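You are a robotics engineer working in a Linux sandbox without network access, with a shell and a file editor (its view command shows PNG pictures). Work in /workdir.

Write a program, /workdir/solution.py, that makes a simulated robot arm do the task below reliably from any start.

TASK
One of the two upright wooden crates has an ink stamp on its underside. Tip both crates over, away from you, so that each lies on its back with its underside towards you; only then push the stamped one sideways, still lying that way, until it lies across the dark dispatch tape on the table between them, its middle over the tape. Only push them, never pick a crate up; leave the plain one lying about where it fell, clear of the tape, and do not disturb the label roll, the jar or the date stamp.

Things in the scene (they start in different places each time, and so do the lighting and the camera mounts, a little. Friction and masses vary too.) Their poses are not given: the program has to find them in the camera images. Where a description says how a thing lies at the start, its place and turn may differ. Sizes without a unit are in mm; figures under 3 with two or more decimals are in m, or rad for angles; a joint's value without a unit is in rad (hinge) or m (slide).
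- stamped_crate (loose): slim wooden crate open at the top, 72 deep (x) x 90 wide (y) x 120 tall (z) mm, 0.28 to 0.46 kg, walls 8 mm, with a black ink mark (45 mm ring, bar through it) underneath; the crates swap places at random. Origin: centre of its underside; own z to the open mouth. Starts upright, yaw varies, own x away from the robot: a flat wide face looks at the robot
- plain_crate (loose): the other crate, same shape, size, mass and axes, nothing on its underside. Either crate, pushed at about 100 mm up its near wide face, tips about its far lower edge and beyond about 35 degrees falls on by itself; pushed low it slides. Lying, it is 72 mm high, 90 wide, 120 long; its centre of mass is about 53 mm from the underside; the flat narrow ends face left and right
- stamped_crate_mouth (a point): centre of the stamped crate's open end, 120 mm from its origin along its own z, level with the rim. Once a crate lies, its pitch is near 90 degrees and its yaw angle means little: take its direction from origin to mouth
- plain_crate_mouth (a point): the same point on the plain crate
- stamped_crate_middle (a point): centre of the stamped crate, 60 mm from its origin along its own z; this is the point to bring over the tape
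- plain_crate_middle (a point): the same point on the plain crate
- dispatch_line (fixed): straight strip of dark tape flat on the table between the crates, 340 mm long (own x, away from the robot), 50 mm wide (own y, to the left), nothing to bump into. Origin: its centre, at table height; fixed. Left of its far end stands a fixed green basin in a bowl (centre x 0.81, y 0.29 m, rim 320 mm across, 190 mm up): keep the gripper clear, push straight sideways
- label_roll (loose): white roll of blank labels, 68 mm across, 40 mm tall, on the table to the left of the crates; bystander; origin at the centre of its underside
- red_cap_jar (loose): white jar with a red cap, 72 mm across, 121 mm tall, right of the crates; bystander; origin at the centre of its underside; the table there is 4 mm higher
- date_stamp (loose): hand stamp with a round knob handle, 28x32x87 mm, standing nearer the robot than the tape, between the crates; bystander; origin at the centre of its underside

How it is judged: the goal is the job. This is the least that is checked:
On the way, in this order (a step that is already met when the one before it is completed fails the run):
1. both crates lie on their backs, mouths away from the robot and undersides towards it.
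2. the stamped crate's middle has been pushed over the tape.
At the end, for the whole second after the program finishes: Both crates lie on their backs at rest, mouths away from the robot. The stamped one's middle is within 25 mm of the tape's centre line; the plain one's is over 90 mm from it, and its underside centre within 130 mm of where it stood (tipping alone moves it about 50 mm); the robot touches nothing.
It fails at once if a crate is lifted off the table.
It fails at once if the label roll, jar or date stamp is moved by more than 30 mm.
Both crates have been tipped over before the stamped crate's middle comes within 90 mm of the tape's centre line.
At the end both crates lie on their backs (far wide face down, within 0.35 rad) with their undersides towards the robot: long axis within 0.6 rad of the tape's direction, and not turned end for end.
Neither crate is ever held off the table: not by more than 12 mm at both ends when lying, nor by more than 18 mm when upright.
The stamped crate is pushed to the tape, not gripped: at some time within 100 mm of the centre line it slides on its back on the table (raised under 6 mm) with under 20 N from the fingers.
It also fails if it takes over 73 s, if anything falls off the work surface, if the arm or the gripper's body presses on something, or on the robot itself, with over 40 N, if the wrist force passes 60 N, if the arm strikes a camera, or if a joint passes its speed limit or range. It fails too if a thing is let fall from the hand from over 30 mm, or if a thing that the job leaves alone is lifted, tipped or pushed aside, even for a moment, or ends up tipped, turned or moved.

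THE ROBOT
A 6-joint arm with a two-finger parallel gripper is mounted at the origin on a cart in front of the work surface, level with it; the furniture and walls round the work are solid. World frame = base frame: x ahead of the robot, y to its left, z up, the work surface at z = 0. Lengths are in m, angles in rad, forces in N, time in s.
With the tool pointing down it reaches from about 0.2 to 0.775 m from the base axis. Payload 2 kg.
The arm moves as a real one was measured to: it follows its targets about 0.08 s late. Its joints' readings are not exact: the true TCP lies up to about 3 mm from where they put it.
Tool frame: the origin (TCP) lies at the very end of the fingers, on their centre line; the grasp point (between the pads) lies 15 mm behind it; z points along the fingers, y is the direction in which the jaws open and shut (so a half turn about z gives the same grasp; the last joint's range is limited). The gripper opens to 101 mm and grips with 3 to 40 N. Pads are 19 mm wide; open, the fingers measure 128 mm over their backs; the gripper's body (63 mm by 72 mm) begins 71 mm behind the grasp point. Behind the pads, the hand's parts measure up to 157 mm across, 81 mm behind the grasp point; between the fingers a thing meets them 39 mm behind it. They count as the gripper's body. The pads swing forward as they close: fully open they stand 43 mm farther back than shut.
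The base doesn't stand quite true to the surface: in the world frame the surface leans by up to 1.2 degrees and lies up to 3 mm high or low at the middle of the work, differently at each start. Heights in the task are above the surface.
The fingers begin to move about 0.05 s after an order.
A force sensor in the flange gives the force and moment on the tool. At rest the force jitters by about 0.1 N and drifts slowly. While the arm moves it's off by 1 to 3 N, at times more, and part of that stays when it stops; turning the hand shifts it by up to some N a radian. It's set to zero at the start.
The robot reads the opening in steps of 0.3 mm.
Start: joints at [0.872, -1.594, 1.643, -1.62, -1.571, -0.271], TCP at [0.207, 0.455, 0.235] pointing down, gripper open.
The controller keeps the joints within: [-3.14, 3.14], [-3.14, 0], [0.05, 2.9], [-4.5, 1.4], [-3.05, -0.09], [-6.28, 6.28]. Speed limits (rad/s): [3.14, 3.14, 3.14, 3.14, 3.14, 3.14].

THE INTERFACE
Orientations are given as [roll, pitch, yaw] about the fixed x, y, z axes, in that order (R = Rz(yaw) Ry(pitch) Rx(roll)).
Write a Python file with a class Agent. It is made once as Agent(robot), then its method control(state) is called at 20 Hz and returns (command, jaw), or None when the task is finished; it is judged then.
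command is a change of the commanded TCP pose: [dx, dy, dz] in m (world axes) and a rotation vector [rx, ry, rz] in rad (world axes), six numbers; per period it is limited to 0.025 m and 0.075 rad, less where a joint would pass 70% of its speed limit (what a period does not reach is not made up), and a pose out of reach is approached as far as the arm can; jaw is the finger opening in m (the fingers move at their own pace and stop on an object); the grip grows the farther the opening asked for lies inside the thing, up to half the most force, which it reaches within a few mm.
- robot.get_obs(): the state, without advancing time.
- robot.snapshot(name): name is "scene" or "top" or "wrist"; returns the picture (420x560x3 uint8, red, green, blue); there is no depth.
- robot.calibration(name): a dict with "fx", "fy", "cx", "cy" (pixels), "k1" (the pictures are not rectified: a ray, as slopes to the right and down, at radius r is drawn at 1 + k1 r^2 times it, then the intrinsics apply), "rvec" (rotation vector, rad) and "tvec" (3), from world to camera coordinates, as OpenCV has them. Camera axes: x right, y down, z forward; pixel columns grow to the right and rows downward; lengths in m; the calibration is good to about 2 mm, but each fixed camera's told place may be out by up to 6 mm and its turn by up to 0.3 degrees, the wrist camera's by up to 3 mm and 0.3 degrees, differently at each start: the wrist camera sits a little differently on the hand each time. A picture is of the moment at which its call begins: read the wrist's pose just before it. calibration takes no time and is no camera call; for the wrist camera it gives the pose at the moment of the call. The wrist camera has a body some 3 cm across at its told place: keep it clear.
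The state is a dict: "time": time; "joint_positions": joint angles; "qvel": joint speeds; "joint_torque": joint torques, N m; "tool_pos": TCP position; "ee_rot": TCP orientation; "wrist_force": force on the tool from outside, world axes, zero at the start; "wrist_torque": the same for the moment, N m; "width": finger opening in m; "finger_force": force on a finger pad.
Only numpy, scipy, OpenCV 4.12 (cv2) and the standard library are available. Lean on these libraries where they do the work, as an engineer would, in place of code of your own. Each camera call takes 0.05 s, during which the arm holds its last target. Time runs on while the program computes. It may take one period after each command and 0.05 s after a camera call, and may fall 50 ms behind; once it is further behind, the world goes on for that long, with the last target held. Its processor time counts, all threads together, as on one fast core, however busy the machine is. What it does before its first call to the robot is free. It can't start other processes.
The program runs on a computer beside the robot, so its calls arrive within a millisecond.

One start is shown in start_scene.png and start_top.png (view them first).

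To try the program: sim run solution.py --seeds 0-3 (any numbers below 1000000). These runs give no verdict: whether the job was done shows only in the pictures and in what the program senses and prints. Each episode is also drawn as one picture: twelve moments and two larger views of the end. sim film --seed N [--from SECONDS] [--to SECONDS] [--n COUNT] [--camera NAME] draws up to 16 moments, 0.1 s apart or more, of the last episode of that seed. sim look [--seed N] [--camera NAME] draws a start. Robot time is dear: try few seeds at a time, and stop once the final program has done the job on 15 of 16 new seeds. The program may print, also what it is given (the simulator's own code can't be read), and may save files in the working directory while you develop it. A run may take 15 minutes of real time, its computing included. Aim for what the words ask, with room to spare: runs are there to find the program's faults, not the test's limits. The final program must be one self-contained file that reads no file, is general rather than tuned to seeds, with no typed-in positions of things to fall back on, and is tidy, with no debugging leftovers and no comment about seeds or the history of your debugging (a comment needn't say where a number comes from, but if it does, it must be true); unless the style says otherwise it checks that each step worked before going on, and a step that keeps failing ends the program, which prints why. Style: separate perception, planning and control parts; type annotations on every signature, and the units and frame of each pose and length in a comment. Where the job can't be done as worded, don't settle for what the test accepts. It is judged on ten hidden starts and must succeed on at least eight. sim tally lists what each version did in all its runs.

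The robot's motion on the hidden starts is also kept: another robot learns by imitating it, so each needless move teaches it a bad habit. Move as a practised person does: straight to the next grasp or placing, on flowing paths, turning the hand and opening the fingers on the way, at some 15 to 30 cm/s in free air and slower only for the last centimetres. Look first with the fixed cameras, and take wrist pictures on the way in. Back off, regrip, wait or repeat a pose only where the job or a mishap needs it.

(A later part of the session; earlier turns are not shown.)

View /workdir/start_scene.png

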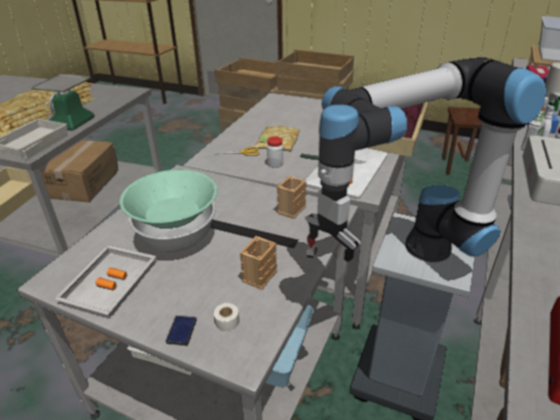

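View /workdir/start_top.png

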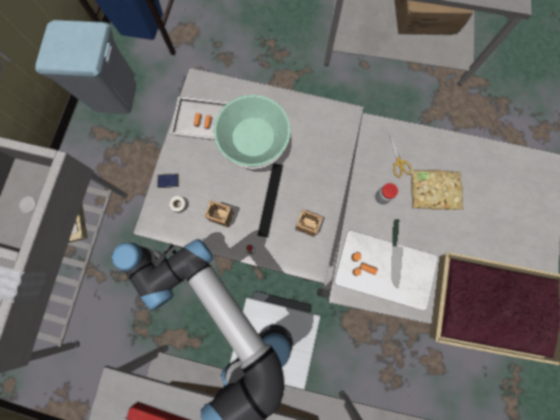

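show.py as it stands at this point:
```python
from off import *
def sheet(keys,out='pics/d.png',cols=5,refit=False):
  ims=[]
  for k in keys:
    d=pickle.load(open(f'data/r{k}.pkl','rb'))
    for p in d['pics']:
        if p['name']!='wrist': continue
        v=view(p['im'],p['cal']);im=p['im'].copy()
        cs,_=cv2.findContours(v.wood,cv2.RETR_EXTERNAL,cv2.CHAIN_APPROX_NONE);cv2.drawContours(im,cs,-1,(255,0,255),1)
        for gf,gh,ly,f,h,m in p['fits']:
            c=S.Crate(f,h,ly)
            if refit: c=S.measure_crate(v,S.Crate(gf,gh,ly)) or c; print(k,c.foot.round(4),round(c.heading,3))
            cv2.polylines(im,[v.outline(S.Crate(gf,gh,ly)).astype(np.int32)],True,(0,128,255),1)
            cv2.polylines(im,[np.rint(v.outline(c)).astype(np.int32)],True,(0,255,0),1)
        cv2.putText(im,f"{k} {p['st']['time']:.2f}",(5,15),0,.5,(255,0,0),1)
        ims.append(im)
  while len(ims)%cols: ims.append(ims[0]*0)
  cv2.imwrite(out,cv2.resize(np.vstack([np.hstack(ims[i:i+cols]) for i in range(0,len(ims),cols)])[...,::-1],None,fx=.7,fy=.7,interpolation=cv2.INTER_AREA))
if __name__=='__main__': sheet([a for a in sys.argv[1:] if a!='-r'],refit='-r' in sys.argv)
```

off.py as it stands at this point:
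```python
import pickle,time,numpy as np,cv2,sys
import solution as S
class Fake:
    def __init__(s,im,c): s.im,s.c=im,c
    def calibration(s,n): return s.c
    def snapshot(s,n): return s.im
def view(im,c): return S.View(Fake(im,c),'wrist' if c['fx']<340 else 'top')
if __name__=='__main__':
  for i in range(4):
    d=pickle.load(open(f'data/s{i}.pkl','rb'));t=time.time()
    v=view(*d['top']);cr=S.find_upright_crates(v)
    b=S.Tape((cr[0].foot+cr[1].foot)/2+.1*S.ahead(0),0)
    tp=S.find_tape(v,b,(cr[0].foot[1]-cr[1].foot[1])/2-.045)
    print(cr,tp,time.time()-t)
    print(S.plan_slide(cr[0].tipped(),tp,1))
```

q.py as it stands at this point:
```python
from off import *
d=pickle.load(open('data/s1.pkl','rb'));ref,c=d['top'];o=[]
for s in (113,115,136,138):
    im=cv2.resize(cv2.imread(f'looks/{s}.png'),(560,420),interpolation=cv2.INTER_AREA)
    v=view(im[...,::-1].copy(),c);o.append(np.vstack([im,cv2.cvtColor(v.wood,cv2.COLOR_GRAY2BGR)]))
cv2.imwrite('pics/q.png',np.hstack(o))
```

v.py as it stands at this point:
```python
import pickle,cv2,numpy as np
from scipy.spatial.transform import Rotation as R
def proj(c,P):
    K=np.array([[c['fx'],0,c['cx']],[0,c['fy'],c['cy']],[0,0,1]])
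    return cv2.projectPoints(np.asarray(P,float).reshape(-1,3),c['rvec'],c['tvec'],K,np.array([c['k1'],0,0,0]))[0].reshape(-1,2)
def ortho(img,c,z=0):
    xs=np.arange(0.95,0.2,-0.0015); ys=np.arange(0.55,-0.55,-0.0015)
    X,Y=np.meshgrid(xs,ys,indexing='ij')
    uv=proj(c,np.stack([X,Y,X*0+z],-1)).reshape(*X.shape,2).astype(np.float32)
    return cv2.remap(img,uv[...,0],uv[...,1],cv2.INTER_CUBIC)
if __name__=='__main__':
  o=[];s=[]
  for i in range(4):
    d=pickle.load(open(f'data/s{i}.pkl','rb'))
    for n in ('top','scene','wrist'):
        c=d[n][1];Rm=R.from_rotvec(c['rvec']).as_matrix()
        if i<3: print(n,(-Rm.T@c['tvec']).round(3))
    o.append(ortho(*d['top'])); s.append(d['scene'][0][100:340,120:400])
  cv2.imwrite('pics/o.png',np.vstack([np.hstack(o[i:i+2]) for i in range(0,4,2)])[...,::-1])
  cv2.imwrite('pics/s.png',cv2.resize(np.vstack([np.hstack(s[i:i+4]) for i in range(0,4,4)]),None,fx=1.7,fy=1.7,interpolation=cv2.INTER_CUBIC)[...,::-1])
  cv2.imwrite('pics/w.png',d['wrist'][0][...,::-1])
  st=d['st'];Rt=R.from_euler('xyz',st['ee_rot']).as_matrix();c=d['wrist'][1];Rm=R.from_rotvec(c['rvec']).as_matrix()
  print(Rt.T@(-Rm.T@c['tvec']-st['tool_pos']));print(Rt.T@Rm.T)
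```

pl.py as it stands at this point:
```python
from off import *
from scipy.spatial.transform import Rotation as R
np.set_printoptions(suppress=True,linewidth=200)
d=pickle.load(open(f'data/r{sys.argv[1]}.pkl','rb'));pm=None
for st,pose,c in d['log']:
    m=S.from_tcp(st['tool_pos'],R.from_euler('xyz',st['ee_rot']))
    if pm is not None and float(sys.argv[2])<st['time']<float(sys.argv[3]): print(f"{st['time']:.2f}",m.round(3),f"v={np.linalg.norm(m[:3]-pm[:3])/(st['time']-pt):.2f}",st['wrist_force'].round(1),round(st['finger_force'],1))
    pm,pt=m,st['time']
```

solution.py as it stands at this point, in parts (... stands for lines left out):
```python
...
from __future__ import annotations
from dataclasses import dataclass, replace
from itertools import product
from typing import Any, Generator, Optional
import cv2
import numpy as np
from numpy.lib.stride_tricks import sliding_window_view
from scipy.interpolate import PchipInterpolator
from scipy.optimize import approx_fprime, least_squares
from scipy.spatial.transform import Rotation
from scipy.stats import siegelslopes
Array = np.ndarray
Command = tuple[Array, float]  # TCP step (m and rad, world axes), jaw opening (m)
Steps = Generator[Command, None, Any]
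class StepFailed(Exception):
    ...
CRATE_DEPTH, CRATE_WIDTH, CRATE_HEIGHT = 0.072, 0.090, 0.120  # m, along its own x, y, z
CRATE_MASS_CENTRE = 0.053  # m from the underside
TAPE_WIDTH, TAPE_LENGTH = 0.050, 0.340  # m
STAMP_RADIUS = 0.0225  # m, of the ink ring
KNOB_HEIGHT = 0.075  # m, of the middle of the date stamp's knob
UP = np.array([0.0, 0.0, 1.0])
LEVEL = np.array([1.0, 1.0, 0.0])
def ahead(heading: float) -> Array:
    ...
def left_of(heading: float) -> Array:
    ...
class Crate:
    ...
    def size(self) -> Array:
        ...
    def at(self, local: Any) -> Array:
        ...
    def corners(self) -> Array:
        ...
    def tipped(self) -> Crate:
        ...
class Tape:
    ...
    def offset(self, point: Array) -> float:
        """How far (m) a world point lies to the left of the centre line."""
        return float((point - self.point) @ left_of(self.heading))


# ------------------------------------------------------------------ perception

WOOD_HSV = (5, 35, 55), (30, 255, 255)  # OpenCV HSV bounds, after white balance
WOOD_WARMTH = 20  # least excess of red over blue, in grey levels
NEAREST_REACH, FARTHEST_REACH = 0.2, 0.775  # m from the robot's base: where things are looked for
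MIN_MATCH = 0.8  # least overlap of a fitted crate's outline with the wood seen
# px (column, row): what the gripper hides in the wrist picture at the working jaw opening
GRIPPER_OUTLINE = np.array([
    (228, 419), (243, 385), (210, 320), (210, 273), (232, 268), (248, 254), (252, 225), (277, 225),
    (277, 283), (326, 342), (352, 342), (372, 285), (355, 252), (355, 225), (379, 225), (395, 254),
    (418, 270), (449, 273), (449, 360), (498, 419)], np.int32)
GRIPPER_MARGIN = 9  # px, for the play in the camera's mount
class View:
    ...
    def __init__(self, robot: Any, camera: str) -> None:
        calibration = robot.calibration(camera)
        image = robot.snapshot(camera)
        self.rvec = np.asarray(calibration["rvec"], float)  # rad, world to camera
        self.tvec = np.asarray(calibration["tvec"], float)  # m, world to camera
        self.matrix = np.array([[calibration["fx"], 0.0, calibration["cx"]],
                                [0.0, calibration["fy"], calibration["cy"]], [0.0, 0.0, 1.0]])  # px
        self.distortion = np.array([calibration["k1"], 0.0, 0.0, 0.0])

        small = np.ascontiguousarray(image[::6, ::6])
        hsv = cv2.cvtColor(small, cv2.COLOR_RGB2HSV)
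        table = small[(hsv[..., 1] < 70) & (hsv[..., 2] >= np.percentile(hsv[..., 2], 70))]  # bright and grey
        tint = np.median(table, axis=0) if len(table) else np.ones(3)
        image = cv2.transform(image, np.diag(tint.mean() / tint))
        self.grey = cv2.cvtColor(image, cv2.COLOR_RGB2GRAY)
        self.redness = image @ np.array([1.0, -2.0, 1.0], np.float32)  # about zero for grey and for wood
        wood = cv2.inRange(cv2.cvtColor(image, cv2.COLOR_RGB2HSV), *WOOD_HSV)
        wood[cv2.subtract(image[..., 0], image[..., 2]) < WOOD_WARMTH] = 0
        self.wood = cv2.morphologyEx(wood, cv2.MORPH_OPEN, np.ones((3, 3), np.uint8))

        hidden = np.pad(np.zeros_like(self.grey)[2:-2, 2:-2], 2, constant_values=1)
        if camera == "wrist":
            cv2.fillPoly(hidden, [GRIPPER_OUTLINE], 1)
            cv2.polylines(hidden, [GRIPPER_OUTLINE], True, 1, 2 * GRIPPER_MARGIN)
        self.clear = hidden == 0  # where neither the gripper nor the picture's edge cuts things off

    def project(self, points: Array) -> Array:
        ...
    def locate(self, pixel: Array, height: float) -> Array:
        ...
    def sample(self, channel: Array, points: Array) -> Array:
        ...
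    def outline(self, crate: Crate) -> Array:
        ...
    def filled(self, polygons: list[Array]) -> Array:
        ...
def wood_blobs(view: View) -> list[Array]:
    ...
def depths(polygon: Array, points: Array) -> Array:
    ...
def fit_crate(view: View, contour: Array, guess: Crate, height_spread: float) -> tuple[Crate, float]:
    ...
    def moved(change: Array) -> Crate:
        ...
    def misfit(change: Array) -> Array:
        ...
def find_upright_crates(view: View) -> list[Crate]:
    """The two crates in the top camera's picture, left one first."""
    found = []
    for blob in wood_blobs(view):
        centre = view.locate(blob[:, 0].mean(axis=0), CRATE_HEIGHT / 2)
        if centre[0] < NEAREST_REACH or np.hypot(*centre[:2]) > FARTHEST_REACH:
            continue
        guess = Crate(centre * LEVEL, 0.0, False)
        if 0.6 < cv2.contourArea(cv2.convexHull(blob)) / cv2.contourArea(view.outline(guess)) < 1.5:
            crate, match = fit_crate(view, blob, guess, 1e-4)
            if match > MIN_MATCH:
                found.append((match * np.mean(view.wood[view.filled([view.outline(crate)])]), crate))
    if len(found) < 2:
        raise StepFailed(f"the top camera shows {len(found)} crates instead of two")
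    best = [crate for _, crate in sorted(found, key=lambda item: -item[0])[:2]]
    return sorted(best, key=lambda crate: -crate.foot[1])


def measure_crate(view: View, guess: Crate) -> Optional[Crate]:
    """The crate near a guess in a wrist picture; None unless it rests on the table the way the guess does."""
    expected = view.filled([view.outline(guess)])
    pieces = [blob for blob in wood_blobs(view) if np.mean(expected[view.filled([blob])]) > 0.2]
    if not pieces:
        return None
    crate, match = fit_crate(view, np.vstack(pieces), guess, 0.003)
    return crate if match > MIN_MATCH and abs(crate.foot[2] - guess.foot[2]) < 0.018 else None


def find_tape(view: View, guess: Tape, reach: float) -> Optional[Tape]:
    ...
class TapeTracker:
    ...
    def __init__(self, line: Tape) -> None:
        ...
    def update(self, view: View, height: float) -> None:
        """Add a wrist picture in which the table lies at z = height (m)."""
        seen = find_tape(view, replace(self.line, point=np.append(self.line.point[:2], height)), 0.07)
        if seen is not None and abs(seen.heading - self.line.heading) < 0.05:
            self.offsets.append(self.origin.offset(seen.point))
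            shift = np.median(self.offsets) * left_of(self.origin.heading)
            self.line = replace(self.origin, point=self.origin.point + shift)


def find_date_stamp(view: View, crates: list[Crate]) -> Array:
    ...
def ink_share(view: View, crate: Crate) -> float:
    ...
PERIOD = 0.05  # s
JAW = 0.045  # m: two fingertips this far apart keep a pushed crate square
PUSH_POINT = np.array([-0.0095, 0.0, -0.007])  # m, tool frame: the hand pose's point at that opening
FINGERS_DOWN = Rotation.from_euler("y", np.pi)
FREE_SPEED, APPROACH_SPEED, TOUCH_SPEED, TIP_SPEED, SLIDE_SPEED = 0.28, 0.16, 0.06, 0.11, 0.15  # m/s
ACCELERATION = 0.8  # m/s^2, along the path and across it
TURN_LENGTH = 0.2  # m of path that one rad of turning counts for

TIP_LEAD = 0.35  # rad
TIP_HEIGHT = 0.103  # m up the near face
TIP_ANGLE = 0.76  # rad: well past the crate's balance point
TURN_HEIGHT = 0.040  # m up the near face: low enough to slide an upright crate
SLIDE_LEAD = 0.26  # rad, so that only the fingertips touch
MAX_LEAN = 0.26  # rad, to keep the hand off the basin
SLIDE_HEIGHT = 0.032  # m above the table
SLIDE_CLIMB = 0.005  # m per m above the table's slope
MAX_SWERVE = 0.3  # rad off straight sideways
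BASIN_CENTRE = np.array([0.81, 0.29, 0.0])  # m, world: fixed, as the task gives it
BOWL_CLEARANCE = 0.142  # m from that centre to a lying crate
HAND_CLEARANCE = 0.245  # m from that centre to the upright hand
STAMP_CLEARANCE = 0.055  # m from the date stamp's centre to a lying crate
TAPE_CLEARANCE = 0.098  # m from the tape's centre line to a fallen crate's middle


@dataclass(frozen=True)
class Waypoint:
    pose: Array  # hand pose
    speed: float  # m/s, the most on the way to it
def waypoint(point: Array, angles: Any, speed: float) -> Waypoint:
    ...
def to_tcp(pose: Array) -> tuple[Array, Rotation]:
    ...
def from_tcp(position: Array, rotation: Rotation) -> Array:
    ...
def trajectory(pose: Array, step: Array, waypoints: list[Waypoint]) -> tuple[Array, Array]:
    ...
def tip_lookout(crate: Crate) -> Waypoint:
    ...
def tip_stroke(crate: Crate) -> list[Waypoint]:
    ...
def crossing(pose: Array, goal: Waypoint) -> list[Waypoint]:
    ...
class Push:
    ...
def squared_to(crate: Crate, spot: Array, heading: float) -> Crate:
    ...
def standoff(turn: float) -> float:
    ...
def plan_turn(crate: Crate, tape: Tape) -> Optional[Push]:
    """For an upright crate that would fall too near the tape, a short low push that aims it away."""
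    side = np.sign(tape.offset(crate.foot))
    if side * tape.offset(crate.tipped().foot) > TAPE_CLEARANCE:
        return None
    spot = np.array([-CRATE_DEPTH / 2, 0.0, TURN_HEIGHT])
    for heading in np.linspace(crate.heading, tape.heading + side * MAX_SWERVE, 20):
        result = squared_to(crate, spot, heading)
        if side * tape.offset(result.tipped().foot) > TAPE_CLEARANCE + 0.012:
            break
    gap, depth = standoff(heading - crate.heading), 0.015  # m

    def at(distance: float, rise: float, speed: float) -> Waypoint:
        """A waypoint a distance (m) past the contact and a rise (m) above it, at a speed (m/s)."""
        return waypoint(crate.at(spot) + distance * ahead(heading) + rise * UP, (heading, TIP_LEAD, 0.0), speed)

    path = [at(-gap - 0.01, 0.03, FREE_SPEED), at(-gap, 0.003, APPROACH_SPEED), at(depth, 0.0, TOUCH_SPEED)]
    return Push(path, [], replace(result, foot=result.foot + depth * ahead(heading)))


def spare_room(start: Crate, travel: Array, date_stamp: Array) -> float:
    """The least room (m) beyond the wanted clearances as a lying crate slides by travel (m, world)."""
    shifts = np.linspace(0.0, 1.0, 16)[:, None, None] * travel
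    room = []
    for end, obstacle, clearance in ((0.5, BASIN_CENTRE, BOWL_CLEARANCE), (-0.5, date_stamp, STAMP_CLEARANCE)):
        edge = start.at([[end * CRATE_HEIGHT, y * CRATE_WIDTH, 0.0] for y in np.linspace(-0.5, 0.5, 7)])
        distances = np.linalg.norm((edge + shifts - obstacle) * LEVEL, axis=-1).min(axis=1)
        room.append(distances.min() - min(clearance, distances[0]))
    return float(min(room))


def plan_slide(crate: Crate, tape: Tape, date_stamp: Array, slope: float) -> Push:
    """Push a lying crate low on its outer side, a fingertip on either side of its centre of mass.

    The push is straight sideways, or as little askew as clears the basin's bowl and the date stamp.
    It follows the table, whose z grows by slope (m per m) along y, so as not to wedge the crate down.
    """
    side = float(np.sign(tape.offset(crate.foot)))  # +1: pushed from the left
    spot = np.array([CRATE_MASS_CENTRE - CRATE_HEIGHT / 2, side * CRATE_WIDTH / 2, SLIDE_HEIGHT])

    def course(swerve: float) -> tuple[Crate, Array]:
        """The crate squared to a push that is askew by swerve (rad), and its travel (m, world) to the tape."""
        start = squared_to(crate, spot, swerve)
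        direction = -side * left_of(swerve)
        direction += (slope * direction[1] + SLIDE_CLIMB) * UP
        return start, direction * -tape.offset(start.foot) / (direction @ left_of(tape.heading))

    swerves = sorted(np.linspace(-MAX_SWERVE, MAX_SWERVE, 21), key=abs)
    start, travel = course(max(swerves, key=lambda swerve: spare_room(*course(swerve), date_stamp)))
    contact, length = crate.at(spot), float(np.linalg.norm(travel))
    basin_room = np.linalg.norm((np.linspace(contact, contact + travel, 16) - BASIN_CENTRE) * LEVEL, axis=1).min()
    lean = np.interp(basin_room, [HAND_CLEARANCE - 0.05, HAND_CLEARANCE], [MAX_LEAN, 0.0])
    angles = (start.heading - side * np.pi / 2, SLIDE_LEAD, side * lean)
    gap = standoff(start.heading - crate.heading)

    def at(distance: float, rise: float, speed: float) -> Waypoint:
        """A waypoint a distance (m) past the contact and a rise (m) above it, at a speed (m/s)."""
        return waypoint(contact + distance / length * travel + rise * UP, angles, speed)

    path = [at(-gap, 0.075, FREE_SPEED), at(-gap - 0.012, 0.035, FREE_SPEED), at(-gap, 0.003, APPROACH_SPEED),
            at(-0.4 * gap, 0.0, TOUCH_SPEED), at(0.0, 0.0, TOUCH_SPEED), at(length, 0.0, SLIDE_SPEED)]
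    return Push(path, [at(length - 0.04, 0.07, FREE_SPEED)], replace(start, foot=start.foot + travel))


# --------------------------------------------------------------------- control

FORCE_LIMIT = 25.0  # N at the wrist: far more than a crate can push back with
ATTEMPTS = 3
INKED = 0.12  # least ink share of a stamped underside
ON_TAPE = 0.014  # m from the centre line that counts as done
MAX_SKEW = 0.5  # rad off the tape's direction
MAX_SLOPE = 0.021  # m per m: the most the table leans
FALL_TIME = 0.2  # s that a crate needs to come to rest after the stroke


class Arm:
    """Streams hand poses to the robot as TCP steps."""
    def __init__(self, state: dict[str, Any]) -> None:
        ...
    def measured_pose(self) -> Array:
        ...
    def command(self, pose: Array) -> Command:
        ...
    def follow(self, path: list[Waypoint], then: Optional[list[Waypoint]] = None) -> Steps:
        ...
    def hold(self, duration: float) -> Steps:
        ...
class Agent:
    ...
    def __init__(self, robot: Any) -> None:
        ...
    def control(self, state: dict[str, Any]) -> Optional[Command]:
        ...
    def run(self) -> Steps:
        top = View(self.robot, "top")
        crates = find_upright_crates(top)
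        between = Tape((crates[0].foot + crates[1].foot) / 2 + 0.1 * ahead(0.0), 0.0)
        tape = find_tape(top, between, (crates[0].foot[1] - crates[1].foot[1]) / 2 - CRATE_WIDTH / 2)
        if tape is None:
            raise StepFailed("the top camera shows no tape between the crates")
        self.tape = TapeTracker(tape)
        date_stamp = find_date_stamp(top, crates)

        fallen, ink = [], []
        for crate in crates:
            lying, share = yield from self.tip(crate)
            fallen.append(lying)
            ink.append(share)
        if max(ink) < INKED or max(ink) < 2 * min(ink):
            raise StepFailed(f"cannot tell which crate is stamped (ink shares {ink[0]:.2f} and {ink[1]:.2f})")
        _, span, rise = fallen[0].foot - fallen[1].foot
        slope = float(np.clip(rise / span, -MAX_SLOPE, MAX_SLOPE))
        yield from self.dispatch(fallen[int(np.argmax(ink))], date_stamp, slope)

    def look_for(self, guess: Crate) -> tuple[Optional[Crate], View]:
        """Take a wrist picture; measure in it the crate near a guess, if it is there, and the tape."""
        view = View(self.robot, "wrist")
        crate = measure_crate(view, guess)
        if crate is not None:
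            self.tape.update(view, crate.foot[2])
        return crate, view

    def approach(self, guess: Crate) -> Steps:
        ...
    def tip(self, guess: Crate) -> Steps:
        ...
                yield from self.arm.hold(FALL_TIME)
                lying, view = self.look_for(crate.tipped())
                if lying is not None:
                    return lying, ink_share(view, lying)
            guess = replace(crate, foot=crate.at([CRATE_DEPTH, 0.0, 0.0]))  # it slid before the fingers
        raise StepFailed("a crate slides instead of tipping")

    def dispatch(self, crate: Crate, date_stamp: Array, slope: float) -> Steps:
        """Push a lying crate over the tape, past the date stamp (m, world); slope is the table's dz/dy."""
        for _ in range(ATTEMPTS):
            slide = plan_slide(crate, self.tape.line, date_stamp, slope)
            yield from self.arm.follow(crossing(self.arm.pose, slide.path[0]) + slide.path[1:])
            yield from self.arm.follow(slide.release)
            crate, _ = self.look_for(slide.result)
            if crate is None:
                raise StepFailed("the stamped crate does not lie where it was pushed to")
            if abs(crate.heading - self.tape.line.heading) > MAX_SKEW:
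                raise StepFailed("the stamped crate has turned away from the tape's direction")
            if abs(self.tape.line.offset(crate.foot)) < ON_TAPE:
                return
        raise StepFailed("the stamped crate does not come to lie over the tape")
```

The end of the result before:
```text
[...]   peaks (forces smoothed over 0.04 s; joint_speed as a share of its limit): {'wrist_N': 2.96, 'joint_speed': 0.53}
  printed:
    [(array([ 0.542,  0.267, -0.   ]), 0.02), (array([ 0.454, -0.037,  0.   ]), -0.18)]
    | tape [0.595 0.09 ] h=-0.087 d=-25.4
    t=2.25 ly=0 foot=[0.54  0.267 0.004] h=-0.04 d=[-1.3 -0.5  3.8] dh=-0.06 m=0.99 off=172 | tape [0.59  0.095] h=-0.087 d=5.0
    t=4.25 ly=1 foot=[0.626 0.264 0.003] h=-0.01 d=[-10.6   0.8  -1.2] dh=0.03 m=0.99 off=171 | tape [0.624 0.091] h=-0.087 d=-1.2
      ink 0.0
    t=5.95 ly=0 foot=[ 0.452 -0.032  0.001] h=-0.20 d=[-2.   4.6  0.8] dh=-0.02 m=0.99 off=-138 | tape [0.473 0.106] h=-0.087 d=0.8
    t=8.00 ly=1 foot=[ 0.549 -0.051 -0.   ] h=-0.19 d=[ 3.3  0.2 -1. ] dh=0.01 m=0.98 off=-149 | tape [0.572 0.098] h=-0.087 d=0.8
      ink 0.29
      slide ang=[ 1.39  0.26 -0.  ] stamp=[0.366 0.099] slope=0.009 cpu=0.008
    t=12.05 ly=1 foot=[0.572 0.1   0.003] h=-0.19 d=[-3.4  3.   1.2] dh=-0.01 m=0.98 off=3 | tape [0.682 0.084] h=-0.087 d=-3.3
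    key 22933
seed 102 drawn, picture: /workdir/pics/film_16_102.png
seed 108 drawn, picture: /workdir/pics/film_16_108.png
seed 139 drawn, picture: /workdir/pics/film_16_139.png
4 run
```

```bash
cd /workdir; python show.py 49820 22933; cat > q.py <<'E'
from off import *
d=pickle.load(open('data/r02717.pkl','rb'));p=d['pics'][0];v=view(p['im'],p['cal']);im=p['im'].copy()
for b in S.wood_blobs(v):
    c=v.locate(b[:,0].mean(0),.06);g=S.Crate(c*S.LEVEL,0,False)
    if np.hypot(*c[:2])<.8:
        k,m=S.fit_crate(v,b,g,1e-4);print(c,cv2.contourArea(cv2.convexHull(b))/cv2.contourArea(v.outline(g)),m)
cv2.imwrite('pics/q.png',cv2.resize(np.hstack([im[120:300,150:400,::-1],cv2.cvtColor(v.wood,8)[120:300,150:400]]),None,fx=3.5,fy=3.5,interpolation=0))
E
python q.py
```

View /workdir/pics/q.png

View /workdir/pics/d.png

```text
[ 0.36515154 -0.29776101  0.06      ] 0.3676080500535923 0.3369397217928903
[ 0.41643381 -0.04759472  0.06      ] 0.8298833701996208 0.8112522686025408
[ 0.26687883 -0.73990579  0.06      ] 7.919983237651784 0.12742784534398258
[0.52847533 0.3092416  0.06      ] 0.7596697058229772 0.7634228187919463
```

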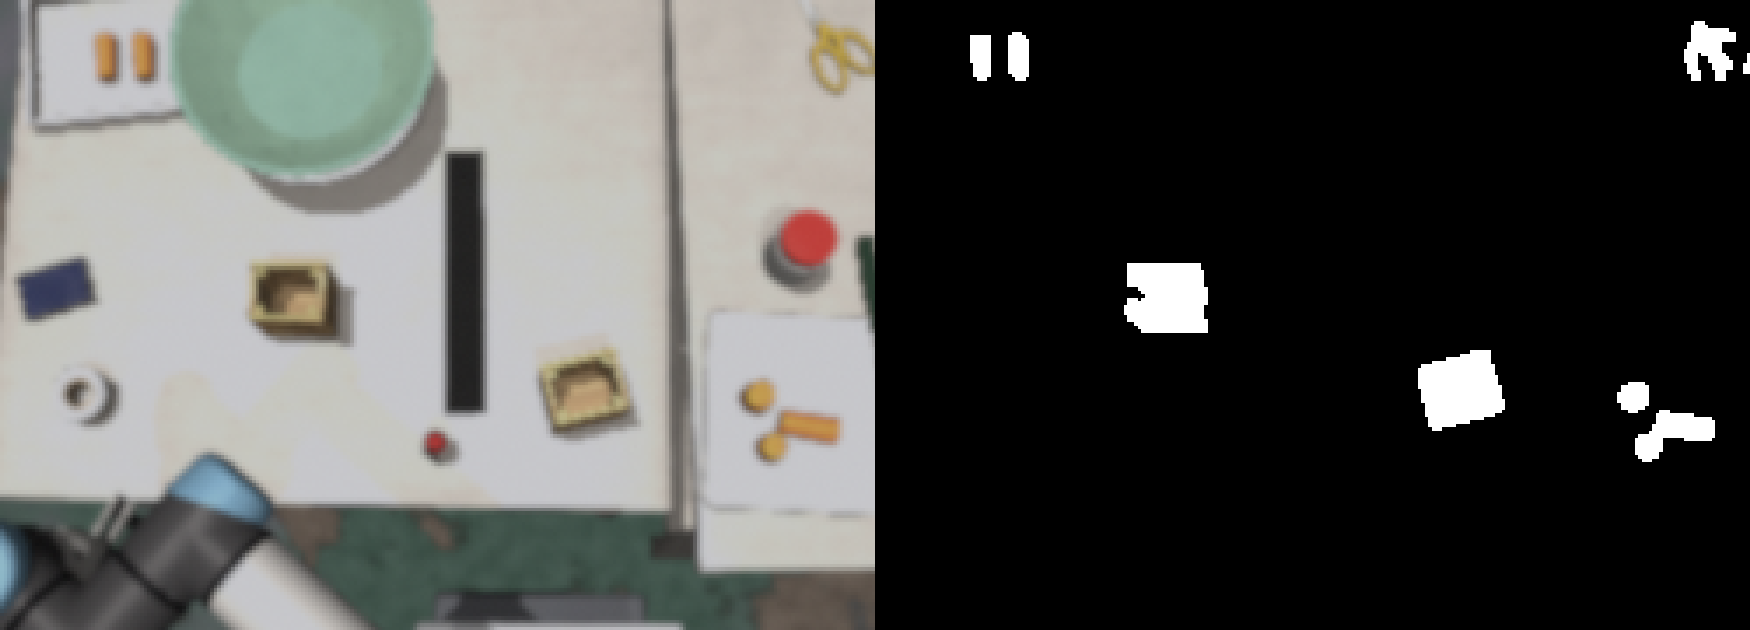

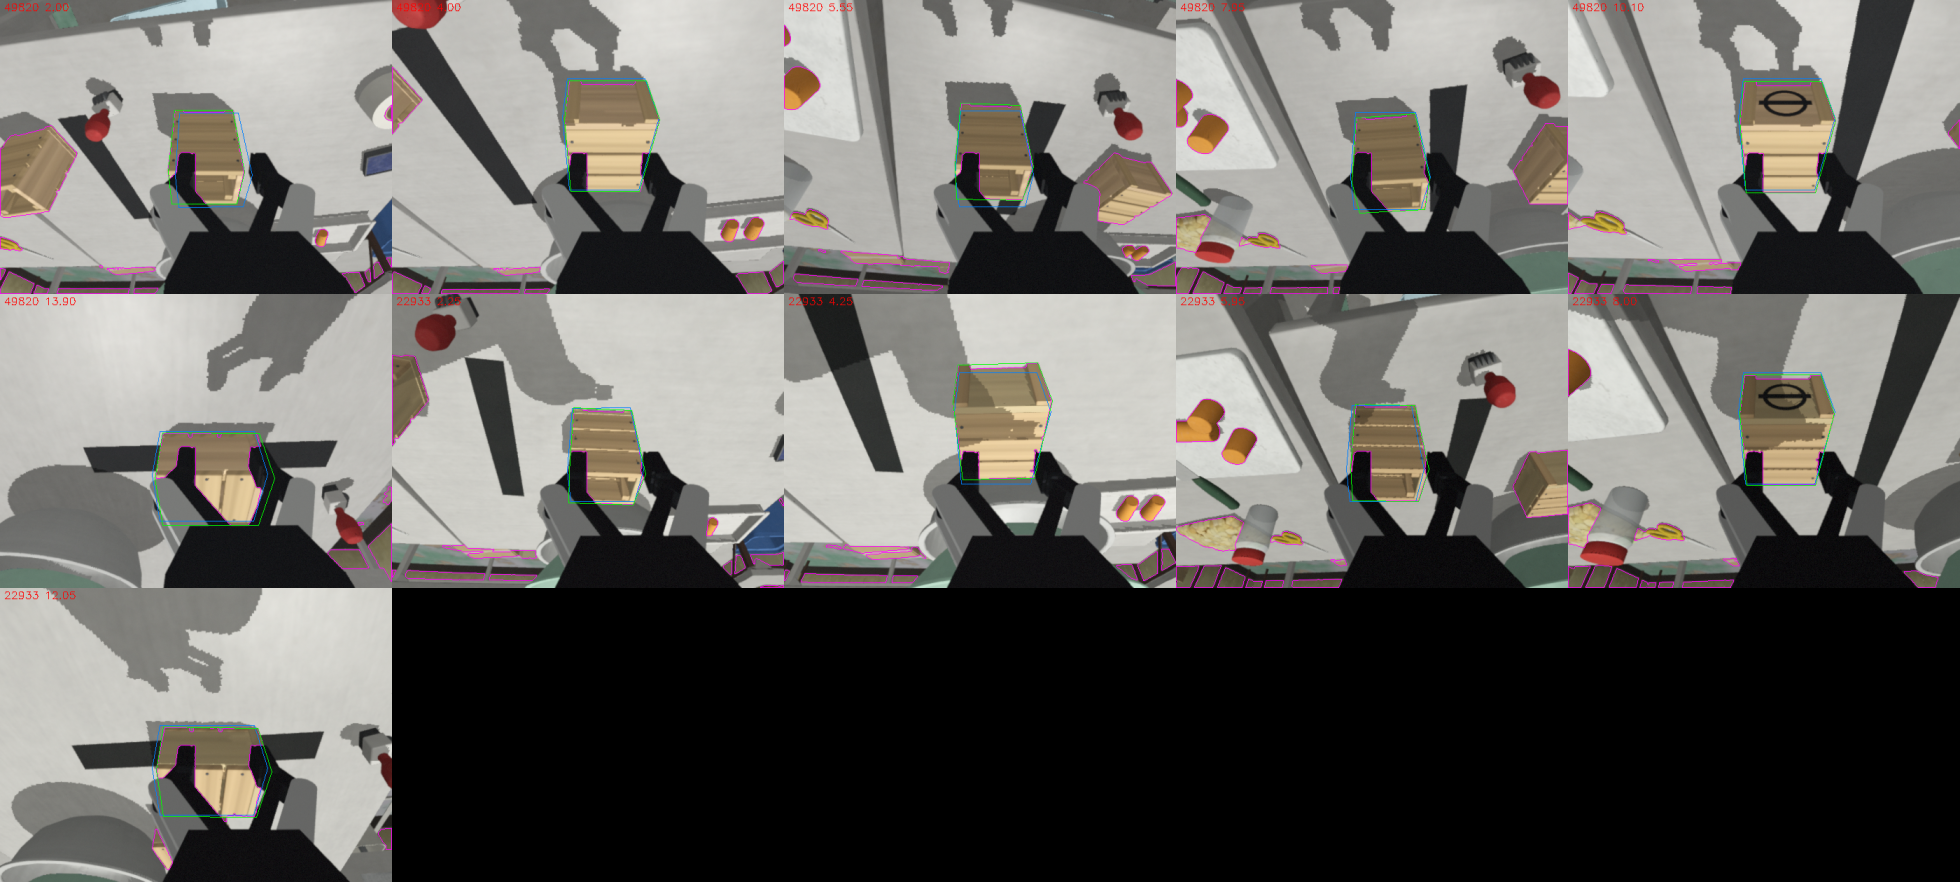

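```bash
cd /workdir; cat > tune.py <<'E'
from off import *
import glob
d=pickle.load(open('data/s1.pkl','rb'));ref,c=d['top']
sift=cv2.SIFT_create(contrastThreshold=.01);mask=np.zeros((420,560),np.uint8)
from v import proj
cv2.fillPoly(mask,[proj(c,[[.3,.7,0],[1.05,.7,0],[1.05,-.9,0],[.3,-.9,0]]).astype(np.int32)],1)
k0,d0=sift.detectAndCompute(ref,mask);D=[]
for f in sorted(glob.glob('looks/*')):
    im=cv2.imread(f)[...,::-1].copy()
    k,dd=sift.detectAndCompute(im,None);m=[a for a,b in cv2.BFMatcher().knnMatch(d0,dd,k=2) if a.distance<.8*b.distance]
    H,inl=cv2.estimateAffinePartial2D(np.float32([k[a.trainIdx].pt for a in m]),np.float32([k0[a.queryIdx].pt for a in m]),ransacReprojThreshold=2)
    D.append((f,cv2.warpAffine(im,H,(560,420),flags=cv2.INTER_CUBIC),c))
for f in glob.glob('data/r*'):
    p=pickle.load(open(f,'rb'))['pics'][0];D.append((f,p['im'],p['cal']))
pickle.dump(D,open('tops.pkl','wb'))
for hsv,w in [(((5,35,55),(30,255,255)),20),(((5,35,45),(36,255,255)),20),(((5,30,40),(36,255,255)),15)]:
    S.WOOD_HSV=hsv;S.WOOD_WARMTH=w;rows=[]
    for f,im,cal in D:
        v=view(im,cal);ms=[]
        for b in S.wood_blobs(v):
            p=v.locate(b[:,0].mean(0),.06);g=S.Crate(p*S.LEVEL,0,False)
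            r=cv2.contourArea(cv2.convexHull(b))/cv2.contourArea(v.outline(g))
            if p[0]>.2 and np.hypot(*p[:2])<.775 and .3<r<2:
                k,m=S.fit_crate(v,b,g,1e-4);ms.append((m,np.mean(v.wood[v.filled([v.outline(k)])])/255))
        ms=sorted(ms,key=lambda a:-a[0]*a[1])+[(0,0)]*3;rows.append([*ms[1],*ms[2]])
    rows=np.array(rows);print(hsv,w,'2nd m',np.sort(rows[:,0])[:5].round(2),'fill',np.sort(rows[:,1])[:3].round(2),'3rd m',np.sort(rows[:,2])[-3:].round(2),np.sort(rows[:,3])[-3:].round(2),D[rows[:,0].argmin()][0])
E
python tune.py
```

```text
((5, 35, 55), (30, 255, 255)) 20 2nd m [0.71 0.75 0.75 0.76 0.76] fill [0.51 0.61 0.67] 3rd m [0.45 0.46 0.47] [0.37 0.38 0.39] looks/125.png
((5, 35, 45), (36, 255, 255)) 20 2nd m [0.71 0.75 0.75 0.76 0.76] fill [0.52 0.61 0.67] 3rd m [0.45 0.46 0.47] [0.37 0.38 0.39] looks/125.png
((5, 30, 40), (36, 255, 255)) 15 2nd m [0.79 0.79 0.8  0.83 0.85] fill [0.69 0.76 0.79] 3rd m [0.46 0.47 0.48] [0.39 0.39 0.4 ] looks/136.png
```

```bash
cd /workdir; python - <<'E'
s=open('solution.py').read()
s=s.replace("(5, 35, 55), (30, 255, 255)","(5, 30, 40), (36, 255, 255)").replace("WOOD_WARMTH = 20  # least excess of red over blue, in grey levels",'WOOD_WARMTH = {"top": 14, "wrist": 19}  # least excess of red over blue, in grey levels').replace("< WOOD_WARMTH]","< WOOD_WARMTH[camera]]")
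s=s.replace("MIN_MATCH = 0.8  # least overlap of a fitted crate's outline with the wood seen","MIN_TOP_MATCH, MIN_WRIST_MATCH = 0.6, 0.8  # least overlap of a fitted crate's outline with the wood seen")
s=s.replace("            if match > MIN_MATCH:","            if match > MIN_TOP_MATCH:").replace("match > MIN_MATCH and","match > MIN_WRIST_MATCH and").replace("if 0.6 < cv2.contourArea","if 0.5 < cv2.contourArea")
s=s.replace("gap, depth = standoff(heading - crate.heading), 0.015  # m","turn = abs(heading - crate.heading)\n    gap, depth = standoff(turn), 0.004 + 0.12 * turn  # m: a crate turns only as it is pushed along")
s=s.replace("TAPE_CLEARANCE = 0.098","TAPE_CLEARANCE = 0.1")
a=s.index("        _, span, rise ="); b=s.index("    def look_for")
s=s[:a]+'''        stamped, plain = fallen if ink[0] > ink[1] else fallen[::-1]
        _, span, rise = stamped.foot - plain.foot
        slope = float(np.clip(rise / span, -MAX_SLOPE, MAX_SLOPE))

        plain_offset = self.tape.line.offset(plain.foot)
        if abs(plain_offset) < OFF_TAPE:
            yield from self.slide(plain, np.copysign(OFF_TAPE + 2 * SLIDE_TOLERANCE, plain_offset), date_stamp, slope)
        yield from self.slide(stamped, 0.0, date_stamp, slope)

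'''+s[b:]
a=s.index("    def dispatch")
s=s[:a]+'''    def slide(self, crate: Crate, offset: float, date_stamp: Array, slope: float) -> Steps:
        """Push a lying crate sideways until its middle is an offset (m) left of the tape's centre line.

        date_stamp (m, world) is to be kept clear of; slope is the table's dz/dy.
        """
        for _ in range(ATTEMPTS):
            push = plan_slide(crate, self.tape.line.shifted(offset), date_stamp, slope)
            yield from self.arm.follow(crossing(self.arm.pose, push.path[0]) + push.path[1:])
            yield from self.arm.follow(push.release)
            crate, _ = self.look_for(push.result)
            if crate is None:
                raise StepFailed("a crate does not lie where it was pushed to")
            if abs(crate.heading - self.tape.line.heading) > MAX_SKEW:
                raise StepFailed("a pushed crate has turned away from the tape's direction")
            if abs(self.tape.line.offset(crate.foot) - offset) < SLIDE_TOLERANCE:
                return
        raise StepFailed("a crate keeps missing the place it is pushed to")
'''
s=s.replace("ON_TAPE = 0.014  # m from the centre line that counts as done","SLIDE_TOLERANCE = 0.014  # m across the tape\nOFF_TAPE = 0.095  # m: the least from the tape's centre line to the plain crate's middle")
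s=s.replace('''        return float((point - self.point) @ left_of(self.heading))
''','''        return float((point - self.point) @ left_of(self.heading))

    def shifted(self, offset: float) -> Tape:
        """The parallel line an offset (m) to the left."""
        return replace(self, point=self.point + offset * left_of(self.heading))
''')
s=s.replace('''            shift = np.median(self.offsets) * left_of(self.origin.heading)
            self.line = replace(self.origin, point=self.origin.point + shift)''','''            self.line = self.origin.shifted(np.median(self.offsets))''')
s=s.replace("def plan_slide(crate: Crate, tape: Tape,","def plan_slide(crate: Crate, goal: Tape,")
a=s.index("def plan_slide"); b=s.index("# --------------------------------------------------------------------- control")
s=s[:a]+s[a:b].replace("tape.","goal.").replace("to the goal.","to the line.").replace("Push a lying crate low on its outer side, a fingertip on either side of its centre of mass.","Push a lying crate's middle to a goal line, a fingertip on either side of its centre of mass.")+s[b:]
s=s.replace("MAX_SKEW = 0.5 ","MAX_SKEW = 0.55 ")
open('solution.py','w').write(s)
E
cat > rob.py <<'E'
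from off import *
import glob
bad=0
for f,im,cal in pickle.load(open('tops.pkl','rb')):
    try:
        v=view(im,cal);cr=S.find_upright_crates(v);b=S.Tape((cr[0].foot+cr[1].foot)/2+.1*S.ahead(0),0)
        tp=S.find_tape(v,b,(cr[0].foot[1]-cr[1].foot[1])/2-.045);st=S.find_date_stamp(v,cr)
        assert .08<tp.point[1]<.23 and abs(tp.heading)<.15 and .32<st[0]<.44 and .08<st[1]<.22,(tp,st)
    except Exception as e: print(f,repr(e))
for g in (1,.55,1.35):
  E=[];I=[]
  for f in glob.glob('data/r*'):
    for p in pickle.load(open(f,'rb'))['pics']:
        for gf,gh,ly,ft,h,m in p['fits']:
            v=view(np.clip(p['im']*float(g),0,255).astype(np.uint8),p['cal']);c=S.measure_crate(v,S.Crate(gf,gh,ly))
            if c is None: print('none',g,f,p['st']['time']);continue
            E.append([*np.abs(c.foot-ft)*1e3,abs(c.heading-h)])
            if ly and abs(S.from_tcp(p['st']['tool_pos'],S.Rotation.from_euler('xyz',p['st']['ee_rot']))[3])<.6: I.append(round(S.ink_share(v,c),2))
  print(g,np.max(E,0).round(2),sorted(I))
E
python rob.py; cat solution.py hooks.py > dev.py
```

```text
1 [0.47 0.32 0.35 0.01] [0.0, 0.0, 0.0, 0.0, 0.0, 0.27, 0.28, 0.29, 0.29, 0.32]
0.55 [4.53 6.19 7.42 0.01] [0.0, 0.0, 0.0, 0.0, 0.0, 0.27, 0.28, 0.3, 0.31, 0.32]
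none 1.35 data/r37677.pkl 12.5
1.35 [2.31 3.89 5.15 0.01] [0.0, 0.0, 0.0, 0.0, 0.0, 0.26, 0.27, 0.29, 0.29, 0.32]
```

```bash
cd /workdir; sim run dev.py --seeds 111,114,124,137
```

```text
seed 111: ran (14.4 s)
  peaks (forces smoothed over 0.04 s; joint_speed as a share of its limit): {'wrist_N': 3.06, 'joint_speed': 0.51}
  printed:
    [(array([0.518, 0.284, 0.   ]), 0.18), (array([ 0.413, -0.093,  0.   ]), -0.03)]
    | tape [0.577 0.117] h=-0.110 d=21.8
    t=2.30 ly=0 foot=[0.518 0.289 0.001] h=0.18 d=[-0.2  5.2  0.8] dh=0.00 m=0.98 off=164 | tape [0.598 0.122] h=-0.110 d=7.1
    t=4.30 ly=1 foot=[0.615 0.306 0.001] h=0.18 d=[ 2.9 -0.2  0.1] dh=-0.00 m=0.98 off=185 | tape [0.628 0.119] h=-0.110 d=0.8
      ink 0.0
    t=6.35 ly=0 foot=[ 0.412 -0.085  0.004] h=0.01 d=[-0.8  8.1  3.6] dh=0.03 m=0.98 off=-227 | tape [0.428 0.138] h=-0.110 d=-3.3
    t=8.40 ly=1 foot=[ 0.513 -0.086  0.003] h=-0.01 d=[ 4.9 -1.5 -0.4] dh=-0.01 m=0.98 off=-216 | tape [0.627 0.12 ] h=-0.191 d=1.3
      ink 0.28
      slide ang=[ 1.33  0.26 -0.  ] stamp=[0.387 0.169] slope=-0.006 cpu=0.005
    t=12.95 ly=1 foot=[0.573 0.127 0.003] h=-0.23 d=[-2.7  2.3  0.2] dh=0.01 m=0.98 off=2 | tape [0.705 0.113] h=-0.110 d=2.9
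    key 48961
seed 114: ran (15.25 s)
  peaks (forces smoothed over 0.04 s; joint_speed as a share of its limit): {'wrist_N': 5.56, 'joint_speed': 0.54}
  printed:
    [(array([ 0.526,  0.304, -0.   ]), 0.02), (array([ 0.414, -0.045, -0.   ]), 0.24)]
    | tape [0.564 0.098] h=0.000 d=-31.8
    t=2.15 ly=0 foot=[ 0.539  0.309 -0.006] h=0.01 d=[13.1  4.5 -6.1] dh=-0.01 m=0.99 off=211 | tape [0.576 0.101] h=0.000 d=2.9
    t=4.25 ly=1 foot=[ 0.626  0.305 -0.004] h=-0.10 d=[-8.6 -3.8  2.1] dh=-0.10 m=0.99 off=205 | tape [0.654 0.101] h=-0.000 d=0.8
      ink 0.32
    t=6.30 ly=0 foot=[ 0.425 -0.038 -0.004] h=0.27 d=[11.5  7.6 -4.1] dh=0.03 m=0.99 off=-139 | tape [0.434 0.102] h=0.000 d=0.8
    t=8.45 ly=1 foot=[ 0.522 -0.012 -0.003] h=0.27 d=[ 4.6 -0.7  1.4] dh=-0.01 m=0.99 off=-114 | tape [0.494 0.102] h=0.000 d=0.8
      ink 0.0
      slide ang=[-1.57  0.26  0.26] stamp=[0.351 0.129] slope=-0.004 cpu=0.008
    t=13.80 ly=1 foot=[ 0.623  0.098 -0.001] h=-0.01 d=[-7.9 -3.9  1.4] dh=-0.01 m=0.99 off=-4 | tape [0.479 0.1  ] h=0.000 d=-1.2
    key 02717
seed 124: stopped at 11.33 s: the force at the wrist passed 60 N (11.33 s)
  peaks (forces smoothed over 0.04 s; joint_speed as a share of its limit): {'wrist_N': 61.87, 'joint_speed': 0.5}
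  printed:
    [(array([ 0.452,  0.433, -0.   ]), 0.27), (array([0.487, 0.   , 0.   ]), 0.28)]
    | tape [0.589 0.124] h=0.115 d=-92.8
    t=2.20 ly=0 foot=[0.445 0.43  0.002] h=0.23 d=[-7.1 -2.6  1.6] dh=-0.05 m=0.99 off=321 | tape [0.66  0.137] h=0.115 d=5.0
    t=4.15 ly=1 foot=[0.54  0.454 0.   ] h=0.23 d=[ 1.5  1.9 -1.3] dh=0.00 m=0.99 off=328 | tape None
      ink 0.31
    t=6.25 ly=0 foot=[ 0.479  0.002 -0.003] h=0.24 d=[-7.8  1.1 -2.9] dh=-0.04 m=0.99 off=-114 | tape [0.484 0.113] h=0.115 d=-3.3
    t=8.25 ly=1 foot=[ 0.574  0.026 -0.004] h=0.25 d=[ 1.3  1.7 -1. ] dh=0.01 m=0.99 off=-99 | tape [0.513 0.119] h=0.115 d=0.8
      ink 0.0
      slide ang=[-1.51  0.26  0.  ] stamp=[0.363 0.104] slope=0.010 cpu=0.004
seed 137: ran (14.35 s)
  peaks (forces smoothed over 0.04 s; joint_speed as a share of its limit): {'wrist_N': 3.01, 'joint_speed': 0.5}
  printed:
    [(array([ 0.522,  0.379, -0.   ]), -0.28), (array([ 0.437, -0.064, -0.   ]), 0.03)]
    | tape [0.569 0.188] h=0.073 d=30.5
    t=1.90 ly=0 foot=[ 0.528  0.375 -0.005] h=-0.26 d=[ 6.  -4.3 -4.6] dh=0.03 m=0.99 off=190 | tape [0.526 0.18 ] h=0.073 d=-5.4
    t=3.95 ly=1 foot=[ 0.624  0.35  -0.003] h=-0.26 d=[ 3.2 -0.4  1.7] dh=-0.00 m=1.00 off=163 | tape [0.604 0.186] h=0.073 d=0.8
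      ink 0.0
    t=6.10 ly=0 foot=[ 0.442 -0.066 -0.005] h=0.01 d=[ 5.  -1.8 -5.4] dh=-0.02 m=0.99 off=-239 | tape [0.499 0.181] h=0.073 d=2.9
    t=8.20 ly=1 foot=[ 0.541 -0.066 -0.002] h=0.01 d=[ 3.2 -0.5  2.9] dh=-0.00 m=1.00 off=-246 | tape [0.673 0.192] h=0.073 d=0.8
      ink 0.3
      slide ang=[ 1.57  0.26 -0.  ] stamp=[0.347 0.172] slope=-0.001 cpu=0.008
    t=12.90 ly=1 foot=[ 0.54   0.183 -0.005] h=0.00 d=[-2.1  1.1 -3.6] dh=0.00 m=0.99 off=1 | tape [0.674 0.19 ] h=0.073 d=-1.2
    key 32242
seed 111 drawn, picture: /workdir/pics/film_20_111.png
seed 114 drawn, picture: /workdir/pics/film_20_114.png
seed 124 drawn, picture: /workdir/pics/film_20_124.png
seed 137 drawn, picture: /workdir/pics/film_20_137.png
4 run
```

```bash
cd /workdir; sim film --seed 124 --from 10.3 --to 11.33 --n 9 --camera scene
```

View /workdir/pics/film_20_124.png

```text
picture: /workdir/pics/part_1_124.png
```

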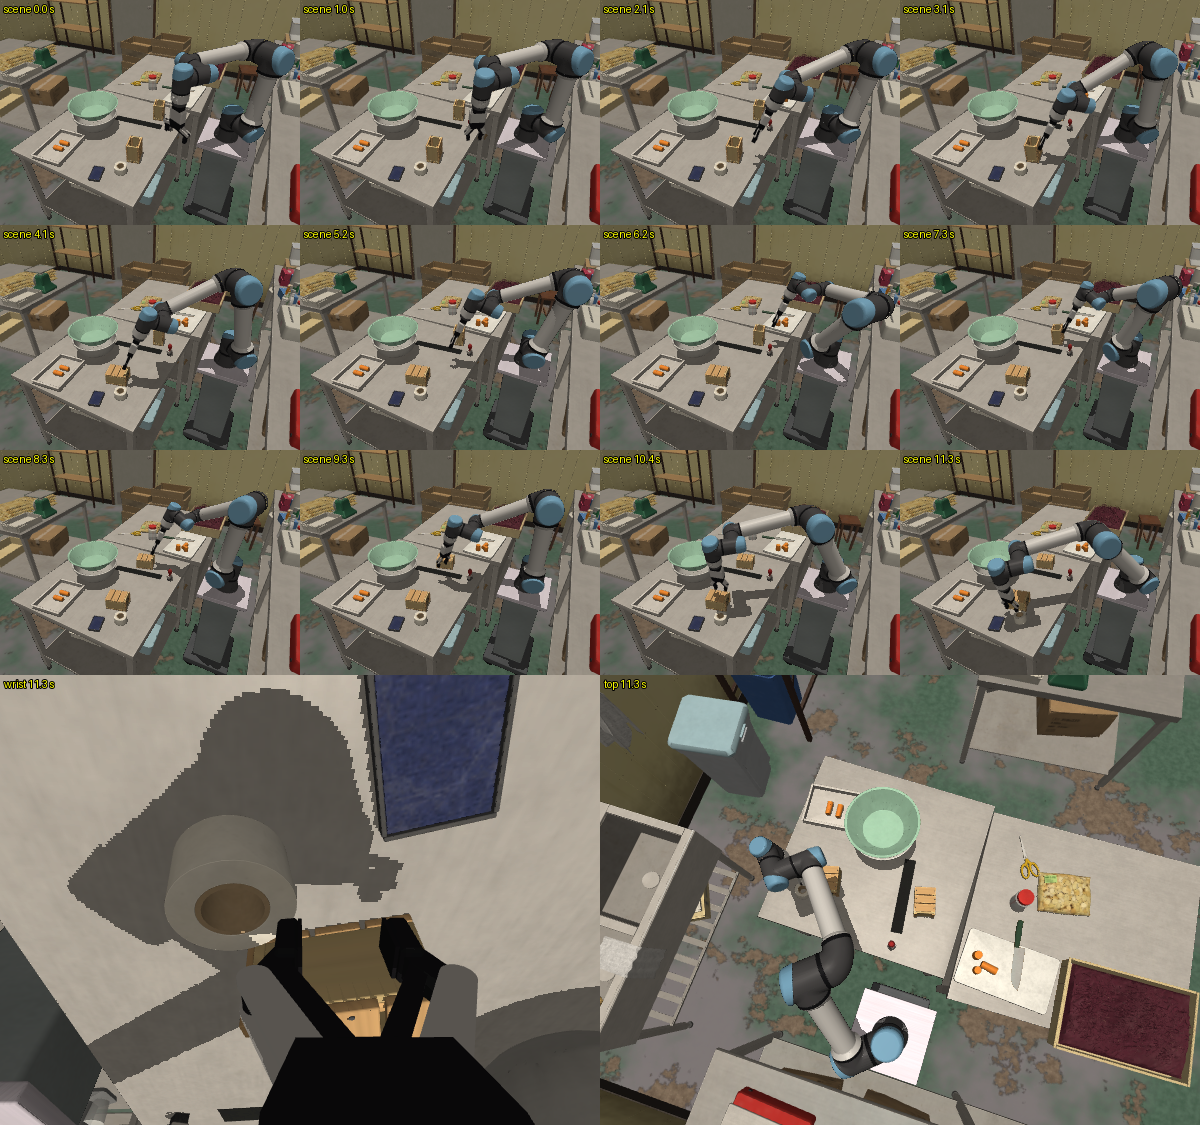

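```bash
cd /workdir; python pl.py 02717 11.3 13.3 | awk 'NR%3==0'; python - <<'E'
s=open('solution.py').read()
s=s.replace("SLIDE_HEIGHT = 0.032  # m above the table","SLIDE_HEIGHT = 0.055  # m above the table: the fingertips pass over the 40 mm label roll")
s=s.replace('''    """The least room (m) beyond the wanted clearances as a lying crate slides by travel (m, world)."""''','''    """By how much (m) a lying crate that slides by travel (m, world) falls short of its clearances."""''')
s=s.replace("def spare_room(","def shortfall(").replace("    room = []\n","    worst = 0.0\n").replace("        room.append(distances.min() - min(clearance, distances[0]))\n    return float(min(room))","        worst = max(worst, min(clearance, distances[0]) - distances.min())\n    return worst")
s=s.replace("course(max(swerves, key=lambda swerve: spare_room(","course(min(swerves, key=lambda swerve: shortfall(")
s=s.replace("    angles = (start.heading - side","    contact -= lean * JAW / 2 * UP  # leaning raises the far fingertip\n    angles = (start.heading - side")
s=s.replace("[at(-gap, 0.075, FREE_SPEED), at(-gap - 0.012, 0.035, FREE_SPEED), at(-gap, 0.003, APPROACH_SPEED),","[at(-gap, 0.052, FREE_SPEED), at(-gap - 0.009, 0.026, FREE_SPEED), at(-gap, 0.003, APPROACH_SPEED),")
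s=s.replace("at(length - 0.04, 0.07, FREE_SPEED)","at(length - 0.04, 0.055, FREE_SPEED)")
open('solution.py','w').write(s)
E
cat solution.py hooks.py > dev.py; sim run dev.py --seeds 124,0,102 | grep -v "ly=0"
```

```text
11.45 [ 0.624  0.366  0.03  -1.571  0.26   0.259] v=0.07 [-0.6  1.8 -0.1] 0.0
11.60 [ 0.624  0.357  0.028 -1.571  0.26   0.26 ] v=0.06 [-0.4  2.  -0.2] 0.0
11.75 [ 0.623  0.346  0.028 -1.57   0.259  0.26 ] v=0.10 [-3.4  7.3  0. ] 2.1
11.90 [ 0.623  0.325  0.028 -1.57   0.259  0.259] v=0.15 [-3.1  5.  -0.3] 1.6
12.05 [ 0.623  0.302  0.028 -1.57   0.259  0.259] v=0.15 [-2.7  5.6  0.1] 1.8
12.20 [ 0.624  0.28   0.029 -1.57   0.259  0.26 ] v=0.15 [-0.4  3.9 -1. ] 0.6
12.35 [ 0.624  0.257  0.029 -1.571  0.26   0.26 ] v=0.15 [-1.1  4.1 -0.8] 0.7
12.50 [ 0.624  0.235  0.029 -1.571  0.26   0.26 ] v=0.15 [-0.2  3.2 -0.6] 0.7
12.65 [ 0.624  0.212  0.029 -1.571  0.26   0.26 ] v=0.15 [-1.5  3.1 -1.2] 0.7
12.80 [ 0.624  0.19   0.029 -1.571  0.26   0.26 ] v=0.15 [-0.   4.  -0.6] 0.8
12.95 [ 0.624  0.167  0.03  -1.571  0.26   0.26 ] v=0.15 [-0.3  2.5 -1. ] 0.8
13.10 [ 0.624  0.15   0.03  -1.571  0.26   0.26 ] v=0.08 [ 0.6  2.4 -0.2] 0.7
13.25 [ 0.624  0.147  0.03  -1.571  0.26   0.26 ] v=0.01 [-0.8  1.9 -1.1] 0.0
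seed 124: ran (16.0 s)
  peaks (forces smoothed over 0.04 s; joint_speed as a share of its limit): {'wrist_N': 2.63, 'joint_speed': 0.51}
  printed:
    [(array([ 0.452,  0.433, -0.   ]), 0.27), (array([0.487, 0.   , 0.   ]), 0.28)]
    | tape [0.589 0.124] h=0.115 d=-92.8
    t=4.15 ly=1 foot=[0.54  0.454 0.   ] h=0.23 d=[ 1.5  1.9 -1.3] dh=0.00 m=0.99 off=328 | tape None
      ink 0.31
    t=8.25 ly=1 foot=[ 0.574  0.026 -0.004] h=0.25 d=[ 1.3  1.7 -1. ] dh=0.01 m=0.99 off=-99 | tape [0.513 0.119] h=0.115 d=0.8
      ink 0.0
      slide ang=[-1.57  0.26  0.  ] stamp=[0.363 0.104] slope=0.010 cpu=0.004
    t=14.55 ly=1 foot=[ 0.525  0.117 -0.002] h=0.02 d=[-4.2 -3.7 -0.9] dh=0.02 m=0.96 off=-3 | tape [0.673 0.132] h=0.115 d=-5.4
    key 39679
seed 0: ran (15.0 s)
  peaks (forces smoothed over 0.04 s; joint_speed as a share of its limit): {'wrist_N': 3.85, 'joint_speed': 0.52}
  printed:
    [(array([ 0.538,  0.425, -0.   ]), 0.05), (array([ 0.484, -0.093,  0.   ]), -0.18)]
    | tape [0.591 0.182] h=0.083 d=15.9
    t=4.10 ly=1 foot=[0.63  0.424 0.008] h=0.02 d=[-0.5  1.5  1.1] dh=0.00 m=0.99 off=239 | tape [0.685 0.189] h=0.083 d=0.8
      ink 0.0
    t=8.45 ly=1 foot=[ 0.577 -0.11   0.001] h=-0.20 d=[-0.3  0.2  1. ] dh=0.00 m=1.00 off=-289 | tape None
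      ink 0.31
      slide ang=[ 1.57  0.26 -0.  ] stamp=[0.381 0.14 ] slope=0.014 cpu=0.004
    t=13.55 ly=1 foot=[0.563 0.182 0.004] h=0.01 d=[-4.9  2.6 -2.3] dh=0.01 m=0.99 off=3 | tape [0.687 0.194] h=0.083 d=5.0
    key 25445
seed 102: ran (15.75 s)
  peaks (forces smoothed over 0.04 s; joint_speed as a share of its limit): {'wrist_N': 3.24, 'joint_speed': 0.52}
  printed:
    [(array([ 0.461,  0.299, -0.   ]), -0.12), (array([0.471, 0.009, 0.   ]), 0.18)]
    | tape [0.566 0.101] h=0.069 d=-52.8
    t=3.95 ly=1 foot=[ 0.554  0.28  -0.003] h=-0.12 d=[2.7 1.1 0.5] dh=0.01 m=0.99 off=184 | tape [0.568 0.098] h=0.069 d=0.8
      ink 0.0
      TURN to -0.1317763641794915
    t=10.40 ly=1 foot=[ 0.602 -0.023 -0.007] h=-0.14 d=[2.6 0.1 1.3] dh=0.00 m=0.99 off=-123 | tape [0.593 0.1  ] h=0.069 d=0.8
      ink 0.31
      slide ang=[ 1.57  0.26 -0.  ] stamp=[0.387 0.169] slope=0.013 cpu=0.004
    t=14.30 ly=1 foot=[0.589 0.085 0.018] h=-0.00 d=[ -7.  -15.2  22.6] dh=-0.00 m=0.96 off=-15 Stopped: a crate does not lie where it was pushed to.
    key 49820
seed 0 drawn, picture: /workdir/pics/film_23_0.png
seed 102 drawn, picture: /workdir/pics/film_23_102.png
seed 124 drawn, picture: /workdir/pics/film_23_124.png
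3 run
```

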